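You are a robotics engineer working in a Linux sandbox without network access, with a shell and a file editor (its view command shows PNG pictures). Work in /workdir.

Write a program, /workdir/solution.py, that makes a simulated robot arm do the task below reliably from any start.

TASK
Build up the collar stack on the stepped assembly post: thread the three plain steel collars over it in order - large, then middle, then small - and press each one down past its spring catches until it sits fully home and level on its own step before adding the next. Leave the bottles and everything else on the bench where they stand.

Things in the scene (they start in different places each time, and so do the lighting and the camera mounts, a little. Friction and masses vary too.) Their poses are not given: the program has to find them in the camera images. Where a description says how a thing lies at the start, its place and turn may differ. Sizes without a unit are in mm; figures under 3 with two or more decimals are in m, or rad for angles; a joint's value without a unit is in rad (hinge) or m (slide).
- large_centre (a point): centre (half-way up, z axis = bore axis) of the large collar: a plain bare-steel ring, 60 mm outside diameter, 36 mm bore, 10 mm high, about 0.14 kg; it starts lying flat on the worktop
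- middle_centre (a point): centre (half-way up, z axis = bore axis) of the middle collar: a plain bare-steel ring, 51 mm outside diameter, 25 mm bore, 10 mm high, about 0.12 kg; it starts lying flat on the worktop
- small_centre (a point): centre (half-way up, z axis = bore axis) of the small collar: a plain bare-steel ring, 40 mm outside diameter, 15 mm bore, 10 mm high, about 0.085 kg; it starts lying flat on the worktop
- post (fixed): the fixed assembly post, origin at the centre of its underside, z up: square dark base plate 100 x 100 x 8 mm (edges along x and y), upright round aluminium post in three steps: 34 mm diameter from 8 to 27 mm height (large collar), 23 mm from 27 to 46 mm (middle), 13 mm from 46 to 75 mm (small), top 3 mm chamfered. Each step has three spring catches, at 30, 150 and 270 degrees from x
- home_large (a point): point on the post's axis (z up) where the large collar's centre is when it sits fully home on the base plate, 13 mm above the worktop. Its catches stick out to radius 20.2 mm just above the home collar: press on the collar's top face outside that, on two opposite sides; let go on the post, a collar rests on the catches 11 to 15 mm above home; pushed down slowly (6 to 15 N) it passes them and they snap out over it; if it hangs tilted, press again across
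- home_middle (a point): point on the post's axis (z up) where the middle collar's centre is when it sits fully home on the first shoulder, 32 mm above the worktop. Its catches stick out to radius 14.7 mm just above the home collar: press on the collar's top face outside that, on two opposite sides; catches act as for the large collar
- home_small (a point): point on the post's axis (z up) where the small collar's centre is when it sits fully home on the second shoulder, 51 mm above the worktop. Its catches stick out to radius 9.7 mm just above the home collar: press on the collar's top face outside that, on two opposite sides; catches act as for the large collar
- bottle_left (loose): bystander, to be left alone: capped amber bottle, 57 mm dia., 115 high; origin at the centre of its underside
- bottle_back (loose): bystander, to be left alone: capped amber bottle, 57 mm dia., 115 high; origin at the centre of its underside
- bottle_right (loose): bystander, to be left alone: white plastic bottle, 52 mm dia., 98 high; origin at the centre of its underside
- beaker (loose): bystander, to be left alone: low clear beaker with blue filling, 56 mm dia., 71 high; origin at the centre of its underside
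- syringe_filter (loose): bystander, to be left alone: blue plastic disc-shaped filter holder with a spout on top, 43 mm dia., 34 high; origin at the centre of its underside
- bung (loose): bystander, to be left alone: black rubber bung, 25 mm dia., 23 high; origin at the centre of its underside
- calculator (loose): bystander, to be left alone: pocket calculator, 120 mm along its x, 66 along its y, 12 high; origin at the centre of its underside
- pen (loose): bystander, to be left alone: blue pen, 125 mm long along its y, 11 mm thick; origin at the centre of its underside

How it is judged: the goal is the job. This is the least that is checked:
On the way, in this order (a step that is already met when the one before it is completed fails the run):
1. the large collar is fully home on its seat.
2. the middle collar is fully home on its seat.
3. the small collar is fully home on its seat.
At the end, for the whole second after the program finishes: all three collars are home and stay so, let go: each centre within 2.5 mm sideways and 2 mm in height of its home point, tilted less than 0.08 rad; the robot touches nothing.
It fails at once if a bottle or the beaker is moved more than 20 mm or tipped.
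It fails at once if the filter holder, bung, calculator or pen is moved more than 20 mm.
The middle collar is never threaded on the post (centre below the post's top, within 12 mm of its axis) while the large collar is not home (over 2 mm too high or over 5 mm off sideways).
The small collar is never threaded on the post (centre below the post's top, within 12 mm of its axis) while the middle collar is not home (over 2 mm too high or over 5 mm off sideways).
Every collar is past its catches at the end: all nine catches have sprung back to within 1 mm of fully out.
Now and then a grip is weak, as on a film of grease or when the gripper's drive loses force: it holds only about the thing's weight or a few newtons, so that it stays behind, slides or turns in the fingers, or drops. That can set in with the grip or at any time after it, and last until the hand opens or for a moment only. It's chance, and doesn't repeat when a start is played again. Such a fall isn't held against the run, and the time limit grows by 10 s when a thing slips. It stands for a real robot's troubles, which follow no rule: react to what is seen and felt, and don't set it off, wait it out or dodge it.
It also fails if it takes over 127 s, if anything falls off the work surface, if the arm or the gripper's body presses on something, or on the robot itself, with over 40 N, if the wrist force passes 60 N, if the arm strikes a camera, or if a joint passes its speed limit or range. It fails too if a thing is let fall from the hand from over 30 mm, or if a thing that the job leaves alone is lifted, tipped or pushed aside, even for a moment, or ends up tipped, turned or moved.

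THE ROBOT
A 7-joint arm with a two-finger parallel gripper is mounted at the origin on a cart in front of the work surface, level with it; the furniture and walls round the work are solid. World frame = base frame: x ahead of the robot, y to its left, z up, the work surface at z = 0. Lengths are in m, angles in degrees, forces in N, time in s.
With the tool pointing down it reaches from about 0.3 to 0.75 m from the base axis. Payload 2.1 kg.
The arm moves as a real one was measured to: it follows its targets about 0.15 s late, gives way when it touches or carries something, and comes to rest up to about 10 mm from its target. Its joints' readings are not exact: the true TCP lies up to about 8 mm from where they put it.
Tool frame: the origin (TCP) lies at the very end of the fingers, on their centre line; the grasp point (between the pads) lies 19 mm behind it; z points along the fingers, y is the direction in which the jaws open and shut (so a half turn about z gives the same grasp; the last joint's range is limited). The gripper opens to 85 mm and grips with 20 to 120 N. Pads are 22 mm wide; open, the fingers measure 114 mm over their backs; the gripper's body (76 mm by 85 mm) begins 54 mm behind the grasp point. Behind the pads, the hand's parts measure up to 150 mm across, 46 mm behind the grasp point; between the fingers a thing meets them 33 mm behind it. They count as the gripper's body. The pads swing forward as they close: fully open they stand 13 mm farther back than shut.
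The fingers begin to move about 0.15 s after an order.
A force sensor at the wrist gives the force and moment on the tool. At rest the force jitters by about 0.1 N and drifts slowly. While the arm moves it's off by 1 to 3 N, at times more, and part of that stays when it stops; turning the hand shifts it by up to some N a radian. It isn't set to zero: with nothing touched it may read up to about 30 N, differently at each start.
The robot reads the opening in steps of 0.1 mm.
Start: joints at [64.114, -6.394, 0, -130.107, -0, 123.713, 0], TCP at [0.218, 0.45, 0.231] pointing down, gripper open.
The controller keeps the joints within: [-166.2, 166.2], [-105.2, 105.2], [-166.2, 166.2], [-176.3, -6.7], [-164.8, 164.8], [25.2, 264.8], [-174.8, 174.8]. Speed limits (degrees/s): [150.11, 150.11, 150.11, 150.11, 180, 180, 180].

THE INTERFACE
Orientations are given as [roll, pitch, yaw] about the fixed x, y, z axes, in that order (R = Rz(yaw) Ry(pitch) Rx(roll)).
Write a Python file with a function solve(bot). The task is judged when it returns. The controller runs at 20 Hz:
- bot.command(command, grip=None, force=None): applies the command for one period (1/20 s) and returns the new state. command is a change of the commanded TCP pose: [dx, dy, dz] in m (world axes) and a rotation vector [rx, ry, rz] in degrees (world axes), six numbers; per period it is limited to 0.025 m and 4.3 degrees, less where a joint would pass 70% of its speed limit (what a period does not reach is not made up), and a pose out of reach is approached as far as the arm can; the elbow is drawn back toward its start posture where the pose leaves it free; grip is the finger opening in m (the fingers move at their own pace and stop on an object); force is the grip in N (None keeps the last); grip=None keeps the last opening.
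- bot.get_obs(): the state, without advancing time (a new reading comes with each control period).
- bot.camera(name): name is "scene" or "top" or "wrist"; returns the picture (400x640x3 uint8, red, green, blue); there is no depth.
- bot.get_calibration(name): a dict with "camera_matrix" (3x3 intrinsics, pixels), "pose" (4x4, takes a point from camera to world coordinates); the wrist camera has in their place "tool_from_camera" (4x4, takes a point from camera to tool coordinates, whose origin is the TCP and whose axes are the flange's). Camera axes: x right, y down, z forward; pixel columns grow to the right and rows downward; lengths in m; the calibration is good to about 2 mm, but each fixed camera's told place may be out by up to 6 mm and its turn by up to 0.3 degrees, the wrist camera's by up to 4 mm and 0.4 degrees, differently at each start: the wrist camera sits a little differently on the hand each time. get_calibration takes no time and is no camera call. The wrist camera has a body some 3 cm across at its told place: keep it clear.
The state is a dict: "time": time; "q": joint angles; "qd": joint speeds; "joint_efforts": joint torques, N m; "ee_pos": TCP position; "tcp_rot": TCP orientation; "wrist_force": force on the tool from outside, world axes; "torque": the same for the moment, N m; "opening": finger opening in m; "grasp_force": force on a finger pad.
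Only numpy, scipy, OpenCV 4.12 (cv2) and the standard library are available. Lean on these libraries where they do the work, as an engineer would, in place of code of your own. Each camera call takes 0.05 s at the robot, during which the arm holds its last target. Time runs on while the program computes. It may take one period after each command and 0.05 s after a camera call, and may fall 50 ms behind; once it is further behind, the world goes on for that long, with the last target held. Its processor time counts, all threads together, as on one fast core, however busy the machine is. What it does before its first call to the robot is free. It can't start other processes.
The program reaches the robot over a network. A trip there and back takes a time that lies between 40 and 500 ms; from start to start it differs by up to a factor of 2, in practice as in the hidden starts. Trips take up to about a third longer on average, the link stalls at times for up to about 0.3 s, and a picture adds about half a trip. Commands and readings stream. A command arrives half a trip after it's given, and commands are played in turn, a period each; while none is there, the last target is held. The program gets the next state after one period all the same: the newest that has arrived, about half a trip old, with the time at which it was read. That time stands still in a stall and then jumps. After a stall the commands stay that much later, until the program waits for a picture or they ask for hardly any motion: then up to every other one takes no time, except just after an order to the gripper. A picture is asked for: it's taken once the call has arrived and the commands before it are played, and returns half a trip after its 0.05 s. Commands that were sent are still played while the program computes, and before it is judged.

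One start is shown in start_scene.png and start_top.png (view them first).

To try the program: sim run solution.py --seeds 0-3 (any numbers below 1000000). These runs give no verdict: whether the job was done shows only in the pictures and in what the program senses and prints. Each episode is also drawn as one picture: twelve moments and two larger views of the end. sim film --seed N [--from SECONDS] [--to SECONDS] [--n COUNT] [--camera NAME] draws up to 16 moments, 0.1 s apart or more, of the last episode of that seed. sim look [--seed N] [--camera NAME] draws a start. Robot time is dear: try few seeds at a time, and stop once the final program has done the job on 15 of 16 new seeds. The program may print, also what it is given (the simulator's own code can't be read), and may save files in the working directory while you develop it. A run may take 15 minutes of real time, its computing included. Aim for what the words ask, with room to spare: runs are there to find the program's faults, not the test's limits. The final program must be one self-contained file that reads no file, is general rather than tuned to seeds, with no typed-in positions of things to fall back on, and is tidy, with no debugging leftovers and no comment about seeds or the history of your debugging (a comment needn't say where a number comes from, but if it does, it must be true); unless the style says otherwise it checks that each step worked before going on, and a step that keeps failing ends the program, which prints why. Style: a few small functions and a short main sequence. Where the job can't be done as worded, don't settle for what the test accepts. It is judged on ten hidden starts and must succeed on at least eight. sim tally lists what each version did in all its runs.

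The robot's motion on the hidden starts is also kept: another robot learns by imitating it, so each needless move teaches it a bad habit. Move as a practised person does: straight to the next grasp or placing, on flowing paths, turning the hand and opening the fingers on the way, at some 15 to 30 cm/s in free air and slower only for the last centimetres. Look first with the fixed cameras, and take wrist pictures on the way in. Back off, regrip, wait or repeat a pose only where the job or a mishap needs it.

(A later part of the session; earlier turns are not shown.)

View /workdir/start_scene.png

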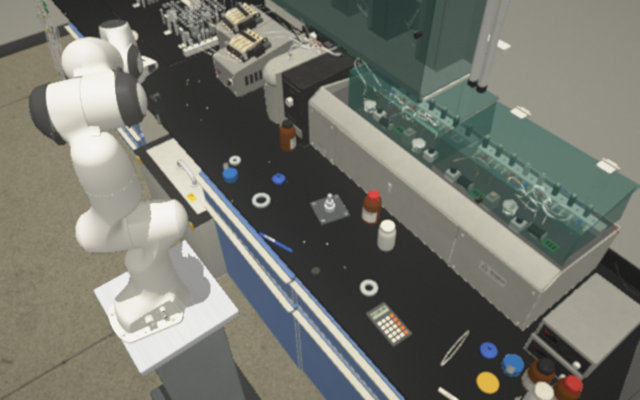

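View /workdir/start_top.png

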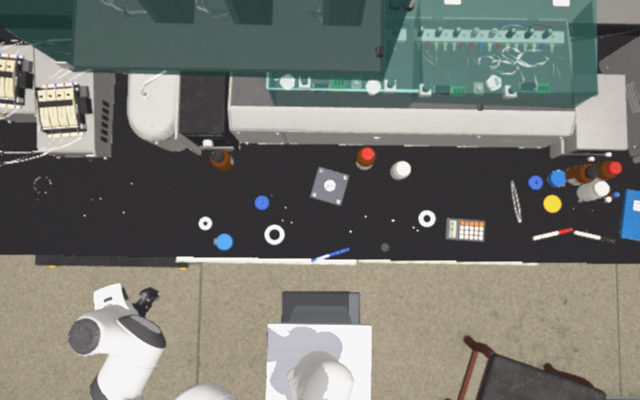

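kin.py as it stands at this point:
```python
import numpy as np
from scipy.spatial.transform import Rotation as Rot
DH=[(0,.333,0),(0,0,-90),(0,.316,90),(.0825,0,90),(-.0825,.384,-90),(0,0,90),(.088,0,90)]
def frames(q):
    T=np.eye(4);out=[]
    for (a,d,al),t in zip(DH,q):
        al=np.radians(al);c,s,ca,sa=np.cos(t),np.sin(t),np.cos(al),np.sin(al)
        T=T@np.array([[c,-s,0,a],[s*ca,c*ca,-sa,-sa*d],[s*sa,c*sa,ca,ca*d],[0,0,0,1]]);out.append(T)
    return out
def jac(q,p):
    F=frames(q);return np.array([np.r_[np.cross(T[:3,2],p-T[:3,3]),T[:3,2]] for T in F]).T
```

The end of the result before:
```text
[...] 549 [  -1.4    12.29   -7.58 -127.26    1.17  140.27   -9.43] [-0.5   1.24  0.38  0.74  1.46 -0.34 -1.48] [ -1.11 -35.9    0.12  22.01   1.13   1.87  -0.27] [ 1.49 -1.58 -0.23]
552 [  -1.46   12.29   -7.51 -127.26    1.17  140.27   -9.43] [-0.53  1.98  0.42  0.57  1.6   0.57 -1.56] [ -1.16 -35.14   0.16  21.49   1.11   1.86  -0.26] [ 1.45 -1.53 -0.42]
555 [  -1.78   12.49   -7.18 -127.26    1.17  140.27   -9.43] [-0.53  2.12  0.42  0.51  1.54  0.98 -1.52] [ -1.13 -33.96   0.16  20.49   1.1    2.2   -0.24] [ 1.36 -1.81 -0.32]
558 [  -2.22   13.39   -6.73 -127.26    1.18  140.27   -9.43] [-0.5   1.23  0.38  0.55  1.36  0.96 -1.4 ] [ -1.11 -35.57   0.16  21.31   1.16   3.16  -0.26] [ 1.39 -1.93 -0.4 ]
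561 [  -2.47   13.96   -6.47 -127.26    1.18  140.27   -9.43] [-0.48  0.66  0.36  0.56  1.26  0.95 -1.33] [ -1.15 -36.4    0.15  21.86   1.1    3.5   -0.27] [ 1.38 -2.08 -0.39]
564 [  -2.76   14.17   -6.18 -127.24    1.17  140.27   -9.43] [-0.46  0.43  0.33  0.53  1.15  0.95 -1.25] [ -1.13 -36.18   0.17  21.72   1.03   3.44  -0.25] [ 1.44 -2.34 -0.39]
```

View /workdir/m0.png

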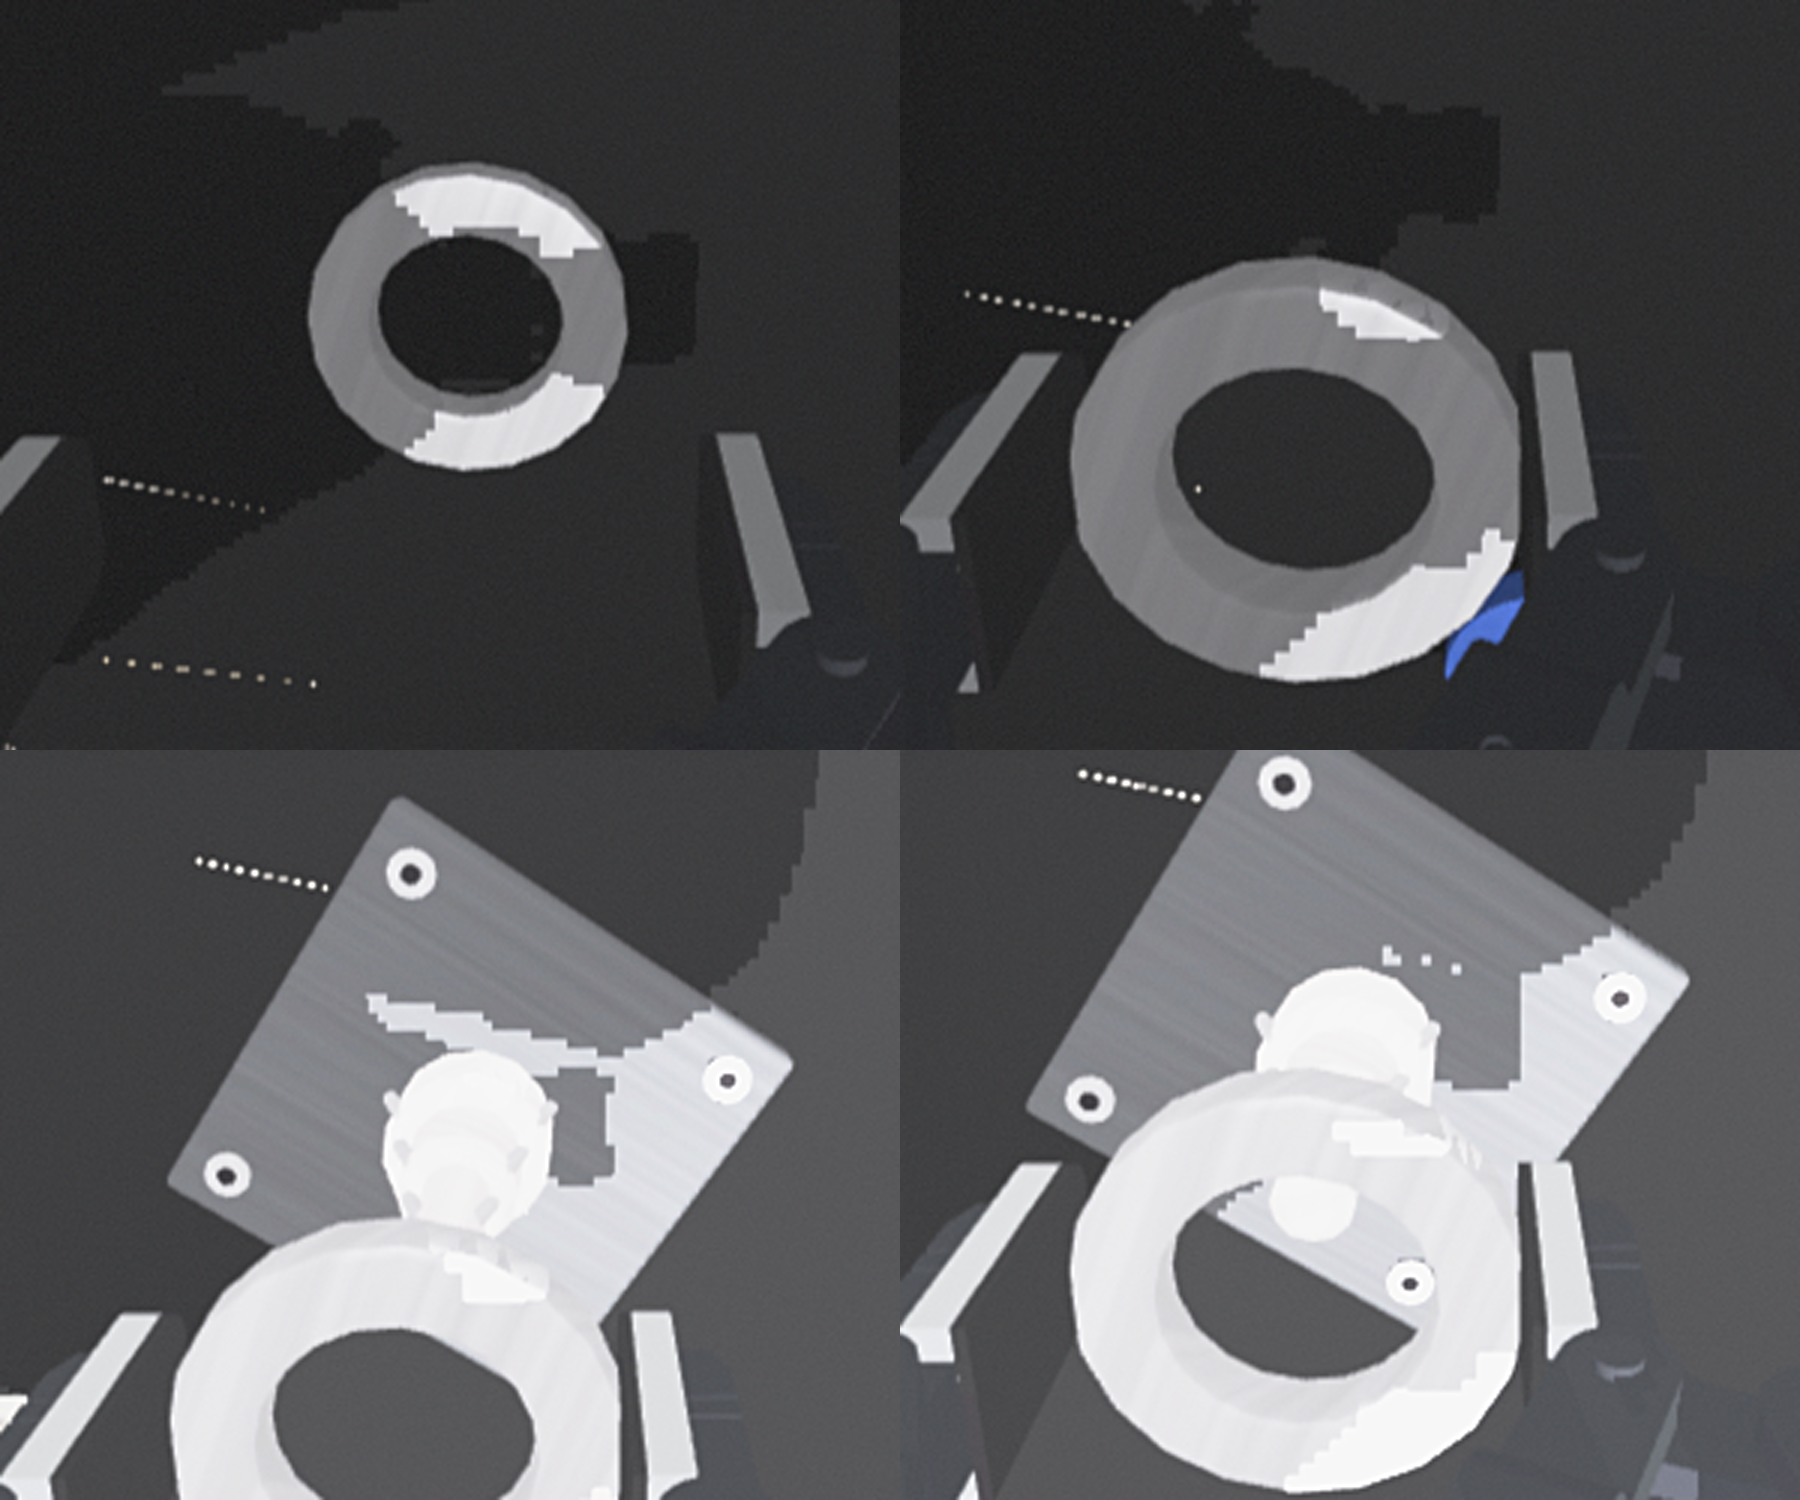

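```bash
cd /workdir; cat > exp2.py <<'E'
import numpy as np, pickle
from scipy.spatial.transform import Rotation as Rot
def solve(bot):
    o=bot.get_obs(); log=[]
    S={'x':np.r_[o['ee_pos'],0,0,o['tcp_rot'][2]]}
    R=lambda x:Rot.from_euler('xyz',[180+x[3],x[4],x[5]],degrees=True)
    def move(x,T):
        x0=S['x'];n=int(T*20);x=np.array(x,float)
        for i in range(1,n+1):
            s=i/n;s=s*s*(3-2*s);y=x0+(x-x0)*s
            o=bot.command(np.r_[y[:3]-S['x'][:3],(R(y)*R(S['x']).inv()).as_rotvec(degrees=True)]);S['x']=y
            log.append((y,o))
    c=np.array([.52,0,.15,0,0,0]);move(c,3);move(c,1)
    for ax,a in enumerate([.02,.015,.02,4,4,3]):
        d=np.eye(6)[ax]*a
        move(c+d,1);move(c+d,.4);move(c-d,2.2);move(c-d,.4);move(c,1)
    move(c,1)
    pickle.dump(log,open('/workdir/d/exp2.pkl','wb'))
E
sim run exp2.py --seeds 3; cat > an3.py <<'E'
import pickle,numpy as np
from kin import *
from scipy.optimize import least_squares
np.set_printoptions(precision=2,suppress=True,linewidth=220)
log=pickle.load(open('d/exp2.pkl','rb'))
R=lambda x:Rot.from_euler('xyz',[180+x[3],x[4],x[5]],degrees=True)
t=np.array([o['time'] for _,o in log]);X=np.array([x for x,_ in log]);n=len(t)
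print((t-np.arange(n)*.05)[::12])
q=np.radians([o['q'] for _,o in log]);qd=np.radians([o['qd'] for _,o in log]);tau=np.array([o['joint_efforts'] for _,o in log])
for i in range(60,n,8): print(i,np.degrees(q[i]),np.degrees(qd[i]),tau[i])
E
python3 an3.py
```

```text
seed 3: ran (36.45 s)
  peaks (forces smoothed over 0.04 s; joint_speed as a share of its limit): {'wrist_N': 0.65, 'joint_speed': 0.15}
seed 3 drawn, picture: /workdir/pics/film_14_3.png
1 run
[ 0.   -0.06 -0.08 -0.07 -0.07 -0.11 -0.07 -0.07 -0.07 -0.08 -0.13 -0.06 -0.07 -0.11 -0.08 -0.12 -0.08 -0.08 -0.07 -0.08 -0.07 -0.1  -0.08 -0.08 -0.08 -0.07 -0.13 -0.07 -0.07 -0.08 -0.06 -0.07 -0.08 -0.07 -0.1  -0.07
 -0.12 -0.13 -0.09 -0.08 -0.08 -0.06 -0.06 -0.07 -0.08 -0.07 -0.08 -0.07 -0.08 -0.07 -0.07 -0.07 -0.11 -0.12 -0.07 -0.09 -0.12 -0.06 -0.07]
60 [  24.47   -0.99  -21.4  -135.66   -1.55  134.33   -0.02] [-13.44  15.09   0.09  13.26   7.35   0.13  -1.36] [ -0.65 -26.38  -0.01  22.18   1.53   3.37  -0.35]
68 [  20.43    3.07  -20.49 -131.98    0.32  134.33   -0.25] [-6.49  1.9   6.89  1.79  0.72  0.01  0.05] [ -0.57 -29.02   0.79  22.11   1.48   3.07  -0.2 ]
76 [  18.05    3.15  -17.98 -131.87    0.35  134.33   -0.25] [-6.33  0.    6.01  0.06 -0.04 -0.03  0.  ] [ -1.02 -29.26   0.43  22.2    1.37   3.03  -0.15]
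84 [  15.65    3.15  -15.58 -131.84    0.35  134.33   -0.25] [-5.29 -0.03  5.29  0.01  0.08 -0.07 -0.04] [ -1.04 -29.68   0.44  22.18   1.21   3.04  -0.09]
92 [  13.66    3.18  -13.59 -131.66    0.35  134.33   -0.25] [-4.65  0.71  4.65  2.03 -0.03 -0.    0.06] [ -1.03 -29.24   0.52  22.37   1.2    3.05  -0.11]
100 [  11.85    4.63  -11.8  -129.8     0.35  134.34   -0.25] [-4.09  5.01  4.15  5.73 -0.   -0.12 -0.08] [ -1.05 -30.63   0.42  22.35   1.4    2.72  -0.14]
108 [  10.41    5.94  -10.38 -128.28    0.35  134.33   -0.25] [-3.56  1.37  3.5   1.29 -0.02  0.07 -0.03] [ -1.04 -31.75   0.4   22.26   1.38   2.44  -0.13]
116 [   9.1     6.01   -9.07 -128.19    0.35  134.33   -0.25] [-2.99  0.04  3.01  0.12  0.    0.03  0.08] [ -1.05 -31.85   0.47  22.37   1.25   2.46  -0.11]
124 [   8.      6.01   -7.96 -128.19    0.35  134.33   -0.25] [-2.46  0.01  2.51 -0.01  0.04  0.05 -0.04] [ -1.02 -32.32   0.52  20.87   1.01   2.19  -0.06]
132 [   7.08    6.01   -7.04 -128.78    0.35  134.33   -0.25] [-2.1  -0.33  2.07 -2.18  0.04  0.08  0.05] [ -1.02 -35.05   0.57  20.83   0.82   2.48  -0.03]
140 [   6.36    4.81   -6.31 -130.36    0.35  134.33   -0.25] [-1.84 -4.82  1.83 -5.51 -0.   -0.03 -0.  ] [ -1.06 -33.92   0.68  20.69   0.61   2.64  -0.01]
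148 [   5.68    3.16   -5.61 -132.34    0.35  134.33   -0.25] [-1.68 -3.43  1.5  -4.2  -0.04  0.07  0.02] [ -1.06 -32.91   0.76  20.69   0.46   2.95   0.02]
156 [   5.11    2.1    -5.04 -133.59    0.35  134.33   -0.25] [-1.36 -2.08  1.45 -2.23 -0.01 -0.   -0.08] [ -1.01 -32.2    0.82  20.66   0.36   3.15   0.05]
164 [   4.57    1.78   -4.5  -133.94    0.35  134.33   -0.25] [-1.26 -0.03  1.21 -0.04  0.03  0.01 -0.  ] [ -1.06 -32.01   0.81  20.63   0.35   3.18   0.03]
172 [   4.12    1.78   -4.06 -133.94    0.35  134.34   -0.25] [-0.93 -0.05  1.06 -0.05 -0.02  0.17  0.04] [ -1.06 -31.8    0.81  21.55   0.34   3.36   0.02]
180 [   3.75    1.78   -3.68 -133.45    0.35  134.47   -0.25] [-0.98 -0.1   0.95  2.48 -0.03 -0.02  0.06] [ -1.06 -29.2    0.84  22.12   0.4    3.16   0.03]
188 [   3.35    2.83   -3.28 -132.06    0.35  134.47   -0.25] [-0.76  1.67  0.74  1.49  0.13  0.02 -0.03] [ -0.95 -30.22   0.94  22.18   0.43   3.     0.02]
196 [   3.28    2.93   -2.68 -131.95    0.35  134.47   -0.25] [-0.02  0.    2.21  0.    0.05  0.    0.01] [ -0.75 -30.14   0.91  22.22   0.56   2.98   0.36]
204 [   3.29    2.93   -1.84 -131.94    0.35  134.48    0.35] [ 0.06  0.01  1.48  0.01  0.02 -0.05  1.64] [ -0.54 -30.09   0.73  22.22   0.52   2.98   0.34]
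212 [   3.28    2.93   -1.66 -131.94    0.35  134.48    0.55] [-0.08 -0.   -0.05  0.02  0.06  0.08  0.  ] [ -0.64 -30.07   0.8   22.23   0.52   2.94   0.35]
220 [   3.27    2.93   -1.66 -131.94    0.35  134.48    0.56] [-0.37  0.05  0.02  0.08 -0.   -0.04  0.03] [ -1.24 -30.09   0.4   22.19   0.45   2.96   0.31]
228 [   2.79    2.93   -1.66 -131.94    0.35  134.47    0.56] [-1.39 -0.02  0.06 -0.    0.05 -0.05  0.01] [ -1.13 -30.08   0.15  22.15   0.39   2.96   0.07]
236 [   2.07    2.93   -1.66 -131.94    0.35  134.48    0.56] [-2.15 -0.01  0.04  0.05  0.03  0.07  0.09] [ -1.05 -30.11  -0.16  22.17   0.23   2.94  -0.3 ]
244 [   1.24    2.93   -1.66 -131.94    0.35  134.47    0.12] [-2.14  0.08 -0.02 -0.03  0.03  0.06 -1.95] [ -1.02 -30.09  -0.46  22.17   0.19   2.95  -0.37]
252 [   0.6     2.93   -1.66 -131.94    0.35  134.47   -0.52] [-1.43 -0.06  0.09  0.04 -0.01  0.04 -1.48] [ -1.   -30.09  -0.55  22.19   0.19   2.94  -0.37]
260 [   0.27    2.93   -1.66 -131.94    0.35  134.47   -0.87] [-0.2   0.07 -0.04 -0.   -0.02 -0.01 -0.17] [ -0.98 -30.08  -0.3   22.21   0.21   2.98  -0.39]
268 [   0.25    2.93   -1.66 -131.94    0.35  134.48   -0.89] [-0.09  0.01  0.   -0.01 -0.05 -0.03 -0.03] [ -1.01 -30.09  -0.05  22.2    0.22   2.96  -0.37]
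276 [   0.25    2.93   -1.4  -131.94    0.35  134.47   -0.89] [ 0.08  0.01  2.26  0.   -0.07 -0.04 -0.02] [  0.29 -30.1    1.06  22.19   0.31   2.96  -0.07]
284 [   0.25    2.93   -0.62 -131.94    0.35  134.48   -0.89] [-0.02  0.02  1.45 -0.16  0.05  0.05  0.05] [  0.49 -30.1    0.83  22.17   0.39   2.95   0.23]
292 [   0.25    2.93   -0.42 -131.76    0.35  134.48   -0.89] [ 0.06  0.   -0.02  1.7  -0.03 -0.03  0.02] [  0.47 -31.29   0.82  22.43   0.41   2.62   0.25]
300 [   0.25    2.92   -0.42 -130.86    0.35  134.45   -0.89] [-0.02 -0.43 -0.06  2.07  0.09 -1.26  0.07] [  0.5  -33.57   0.87  22.53   0.43   1.66   0.25]
308 [   0.25    2.39   -0.42 -130.49    0.35  133.61   -0.89] [-0.07  0.02 -0.   -0.03  0.02 -0.26  0.01] [  0.51 -32.75   0.88  22.37   0.41   1.7    0.24]
316 [   0.25    2.39   -0.42 -130.49    0.35  133.58   -0.89] [-0.06  0.06  0.02 -0.01  0.    0.03  0.01] [  0.45 -32.67   0.87  22.28   0.42   1.73   0.25]
324 [   0.25    2.39   -0.42 -130.55    0.35  133.58   -0.89] [ 0.   -0.06 -0.03 -1.07  0.04 -0.02  0.01] [  0.44 -30.67   0.88  21.01   0.47   1.85   0.27]
332 [   0.25    2.55   -0.42 -131.13    0.35  133.57   -0.89] [ 0.07  1.82  0.07 -0.7   0.02  0.02  0.01] [  0.42 -29.66   0.89  21.04   0.41   2.67   0.25]
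340 [   0.25    3.47   -0.42 -131.2     0.35  133.63   -0.89] [-0.07  2.95 -0.07 -0.33 -0.02  1.71  0.07] [  0.34 -30.18   0.84  20.77   0.39   3.37   0.24]
348 [   0.25    4.59   -0.42 -131.55    0.35  134.96   -0.89] [ 0.06  2.18 -0.03 -0.82 -0.    3.06  0.04] [  0.37 -30.68   0.89  20.58   0.4    3.32   0.27]
356 [   0.25    5.25   -0.42 -131.77    0.35  135.86   -0.89] [-0.11  1.12  0.08 -0.34  0.02  1.37  0.01] [  0.37 -30.93   0.89  20.42   0.4    3.37   0.26]
364 [   0.25    5.39   -0.42 -131.8     0.35  136.07   -0.89] [-0.   -0.05  0.09  0.01 -0.04  0.09  0.02] [  0.4  -30.98   0.9   20.39   0.39   3.33   0.26]
372 [   0.25    5.39   -0.42 -131.8     0.35  136.07   -0.89] [-0.05  0.1   0.01  0.08 -0.02 -0.11 -0.03] [  0.39 -33.07   0.91  21.9    0.4    3.34   0.25]
380 [   0.25    5.14   -0.42 -131.27    0.35  136.07   -0.89] [-0.11 -2.42  0.04  0.46 -0.02  0.01  0.05] [  0.4  -34.32   0.94  21.96   0.39   2.37   0.25]
388 [   0.25    4.36   -0.41 -131.25    0.35  136.07   -0.89] [-0.01 -0.3  -0.02  0.06 -0.04  0.05  0.03] [  0.35 -33.33   0.86  21.6    0.48   1.87   0.25]
396 [   0.16    4.36   -0.41 -131.25    0.69  136.07   -0.89] [-1.35  0.08 -0.    0.02  4.75 -0.03 -0.61] [ -1.37 -33.34  -0.73  21.58   1.6    1.88  -0.41]
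404 [  -0.63    4.36   -0.41 -131.25    3.38  136.07   -3.12] [-1.43 -0.04 -0.04 -0.08  5.92 -0.06 -5.64] [ -0.88 -33.23  -0.43  21.56   1.47   1.7   -0.37]
412 [  -0.79    4.36   -0.41 -131.25    4.23  136.07   -3.92] [-0.02  0.03  0.04 -0.06 -0.    0.14 -0.01] [ -0.97 -33.21  -0.28  21.61   1.52   1.69  -0.38]
420 [  -0.79    4.36   -0.41 -131.25    4.23  136.07   -3.93] [-0.01  0.03  0.07 -0.03  0.03  0.07  0.01] [ -0.28 -33.25   0.42  21.59   1.     1.74  -0.25]
428 [  -0.79    4.35   -0.18 -131.25    4.19  136.07   -3.93] [-0.03 -0.02  1.52 -0.06 -1.72 -0.02  0.03] [  0.79 -33.38   0.93  21.61  -0.4    1.81   0.29]
436 [  -0.55    4.36    0.19 -131.25    2.02  136.07   -2.32] [ 1.53  0.01  0.44 -0.05 -7.4  -0.05  7.2 ] [  1.03 -33.41   1.02  21.62  -0.32   1.87   0.39]
444 [   0.03    4.35    0.3  -131.25   -0.57  136.07    0.2 ] [ 1.6  -0.01  0.28  0.03 -7.35 -0.02  7.05] [  0.89 -33.32   0.94  21.57  -0.33   1.84   0.37]
452 [   0.68    4.36    0.33 -131.25   -3.32  136.07    2.88] [ 1.15 -0.04  0.01 -0.04 -4.6   0.02  4.4 ] [  0.89 -33.14   0.91  21.51  -0.28   1.73   0.38]
460 [   0.91    4.36    0.34 -131.25   -4.32  136.07    3.86] [ 0.04 -0.01  0.09  0.04 -0.4   0.    0.35] [  0.91 -33.09   0.68  21.45  -0.3    1.71   0.36]
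468 [   0.91    4.36    0.33 -131.25   -4.34  136.07    3.88] [ 0.07  0.06  0.01 -0.01  0.01 -0.06  0.01] [  0.78 -33.09   0.49  21.47  -0.2    1.69   0.34]
476 [   0.91    4.36    0.19 -131.25   -4.32  136.07    3.88] [-0.01 -0.   -1.59 -0.02  1.17  0.06  0.02] [ -1.05 -33.27  -0.89  21.54   1.64   1.83  -0.22]
484 [   0.65    4.36   -0.23 -131.25   -2.13  136.07    2.26] [-0.99  0.   -0.2  -0.01  5.28  0.09 -4.88] [ -0.92 -33.4   -0.6   21.63   1.49   1.9   -0.35]
492 [   0.52    4.35   -0.25 -131.21   -1.39  135.87    1.56] [-0.01  0.04 -0.    1.1  -0.02 -3.49  0.04] [ -0.91 -33.02  -0.53  22.36   1.54   1.72  -0.39]
500 [   0.52    4.37   -0.25 -129.96   -1.38  133.02    1.53] [-0.02  0.47  0.01  3.82  0.03 -8.14 -0.06] [ -0.87 -30.43  -0.42  22.18   1.52   1.62  -0.39]
508 [   0.52    5.28   -0.25 -128.47   -1.36  131.      1.5 ] [-0.01  1.49  0.11  1.52  0.06 -1.27 -0.  ] [ -0.85 -31.65  -0.39  22.25   1.57   1.56  -0.35]
516 [   0.52    5.37   -0.25 -128.35   -1.36  130.86    1.5 ] [ 0.12 -0.07 -0.04 -0.03  0.03  0.   -0.04] [ -0.86 -31.62  -0.35  22.22   1.53   1.58  -0.38]
524 [   0.52    5.37   -0.25 -128.34   -1.36  130.86    1.5 ] [ 0.05  0.09 -0.01  0.02  0.03  0.1  -0.01] [ -0.83 -32.17  -0.33  21.45   1.54   2.14  -0.38]
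532 [   0.52    5.37   -0.25 -128.57   -1.36  131.04    1.5 ] [ 0.02  0.04  0.01 -1.96 -0.13  4.11  0.05] [ -0.83 -33.94  -0.28  20.75   1.52   3.31  -0.37]
540 [   0.52    4.75   -0.25 -130.26   -1.36  133.92    1.5 ] [ 0.06 -3.61  0.05 -5.67 -0.01  7.47 -0.01] [ -0.9  -34.14  -0.36  20.73   1.53   3.36  -0.4 ]
548 [   0.52    3.48   -0.25 -132.41   -1.36  136.78    1.5 ] [ 0.03 -2.43 -0.   -4.42  0.03  6.38  0.  ] [ -0.95 -33.14  -0.38  20.68   1.51   3.43  -0.34]
556 [   0.52    2.74   -0.25 -133.78   -1.36  138.7     1.5 ] [-0.06 -1.25  0.04 -2.11 -0.04  2.69 -0.06] [ -0.97 -32.64  -0.45  20.68   1.52   3.5   -0.37]
564 [   0.52    2.56   -0.25 -134.05   -1.36  139.07    1.5 ] [-0.01 -0.03  0.04 -0.04 -0.    0.01  0.05] [ -1.   -32.52  -0.47  20.56   1.49   3.47  -0.35]
572 [   0.52    2.56   -0.25 -134.05   -1.36  139.07    1.5 ] [-0.   -0.01 -0.05 -0.01 -0.01 -0.05  0.02] [ -1.02 -32.1   -0.49  21.48   1.49   2.9   -0.33]
580 [   0.52    2.56   -0.25 -133.63   -1.36  138.48    1.5 ] [ 0.03 -0.02 -0.01  3.13  0.06 -6.75 -0.07] [ -1.03 -30.21  -0.46  22.13   1.5    1.8   -0.35]
588 [   0.52    2.75   -0.25 -132.66   -1.36  136.6     1.5 ] [-0.06  1.06  0.01  0.92  0.04 -0.79 -0.08] [ -0.96 -29.76  -0.41  22.1    1.48   1.73  -0.37]
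596 [   0.52    2.88   -0.25 -132.56   -1.36  136.53    0.56] [-0.06  0.    0.03  0.01 -0.01 -0.07 -4.05] [ -1.03 -29.91  -0.37  22.15   1.49   1.73  -0.37]
604 [   0.52    2.88   -0.25 -132.56   -1.36  136.53   -0.88] [ 0.   -0.04 -0.03  0.03  0.03  0.02 -3.27] [ -1.05 -29.93  -0.32  22.17   1.47   1.72  -0.36]
612 [   0.52    2.88   -0.25 -132.56   -1.36  136.53   -1.43] [ 0.02  0.07  0.05 -0.09 -0.03 -0.11 -0.14] [ -1.02 -29.91  -0.34  22.15   1.49   1.72  -0.35]
620 [   0.52    2.88   -0.25 -132.56   -1.36  136.53   -1.45] [-0.02 -0.06  0.05 -0.01  0.05 -0.08  0.01] [ -1.07 -29.92  -0.36  22.15   1.52   1.76  -0.3 ]
628 [   0.47    2.88   -0.25 -132.56   -1.18  136.53   -1.45] [-0.1   0.04 -0.08 -0.07  0.66 -0.11  0.01] [ -1.06 -29.94  -0.48  22.15   1.52   1.76   0.18]
636 [   0.42    2.88   -0.25 -132.56   -1.    136.53   -1.11] [ 0.11 -0.01 -0.02 -0.03  0.08  0.03  3.23] [ -1.   -29.94  -0.53  22.15   1.5    1.75   0.38]
644 [   0.42    2.88   -0.25 -132.56   -1.    136.53    0.62] [ 0.    0.04 -0.06  0.08 -0.1   0.01  3.84] [ -0.94 -29.95  -0.56  22.18   1.53   1.72   0.37]
652 [   0.43    2.88   -0.25 -132.56   -1.    136.53    1.94] [-0.03 -0.03  0.06  0.03  0.    0.06  2.59] [ -0.96 -29.92  -0.59  22.16   1.52   1.74   0.37]
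660 [   0.42    2.88   -0.25 -132.56   -1.    136.53    2.56] [-0.03  0.01  0.06 -0.02  0.   -0.07  0.55] [ -0.99 -29.92  -0.57  22.18   1.52   1.74   0.37]
668 [   0.42    2.88   -0.25 -132.55   -0.99  136.53    2.62] [-0.1  -0.01  0.04 -0.01 -0.01  0.02  0.01] [ -0.92 -29.92  -0.53  22.13   1.49   1.76   0.29]
676 [   0.42    2.88   -0.25 -132.56   -0.99  136.53    2.62] [ 0.03 -0.03  0.01 -0.05  0.   -0.05  0.08] [ -0.65 -29.93  -0.17  22.15   1.28   1.74  -0.2 ]
684 [   0.42    2.88   -0.25 -132.56   -1.    136.53    1.79] [ 0.08 -0.12 -0.04  0.08  0.01 -0.04 -2.88] [ -0.6  -29.93  -0.03  22.18   1.21   1.73  -0.38]
692 [   0.42    2.88   -0.25 -132.56   -1.    136.53    1.35] [ 0.1  -0.    0.16  0.01 -0.03 -0.03 -0.15] [ -0.6  -29.93  -0.04  22.13   1.2    1.73  -0.38]
```

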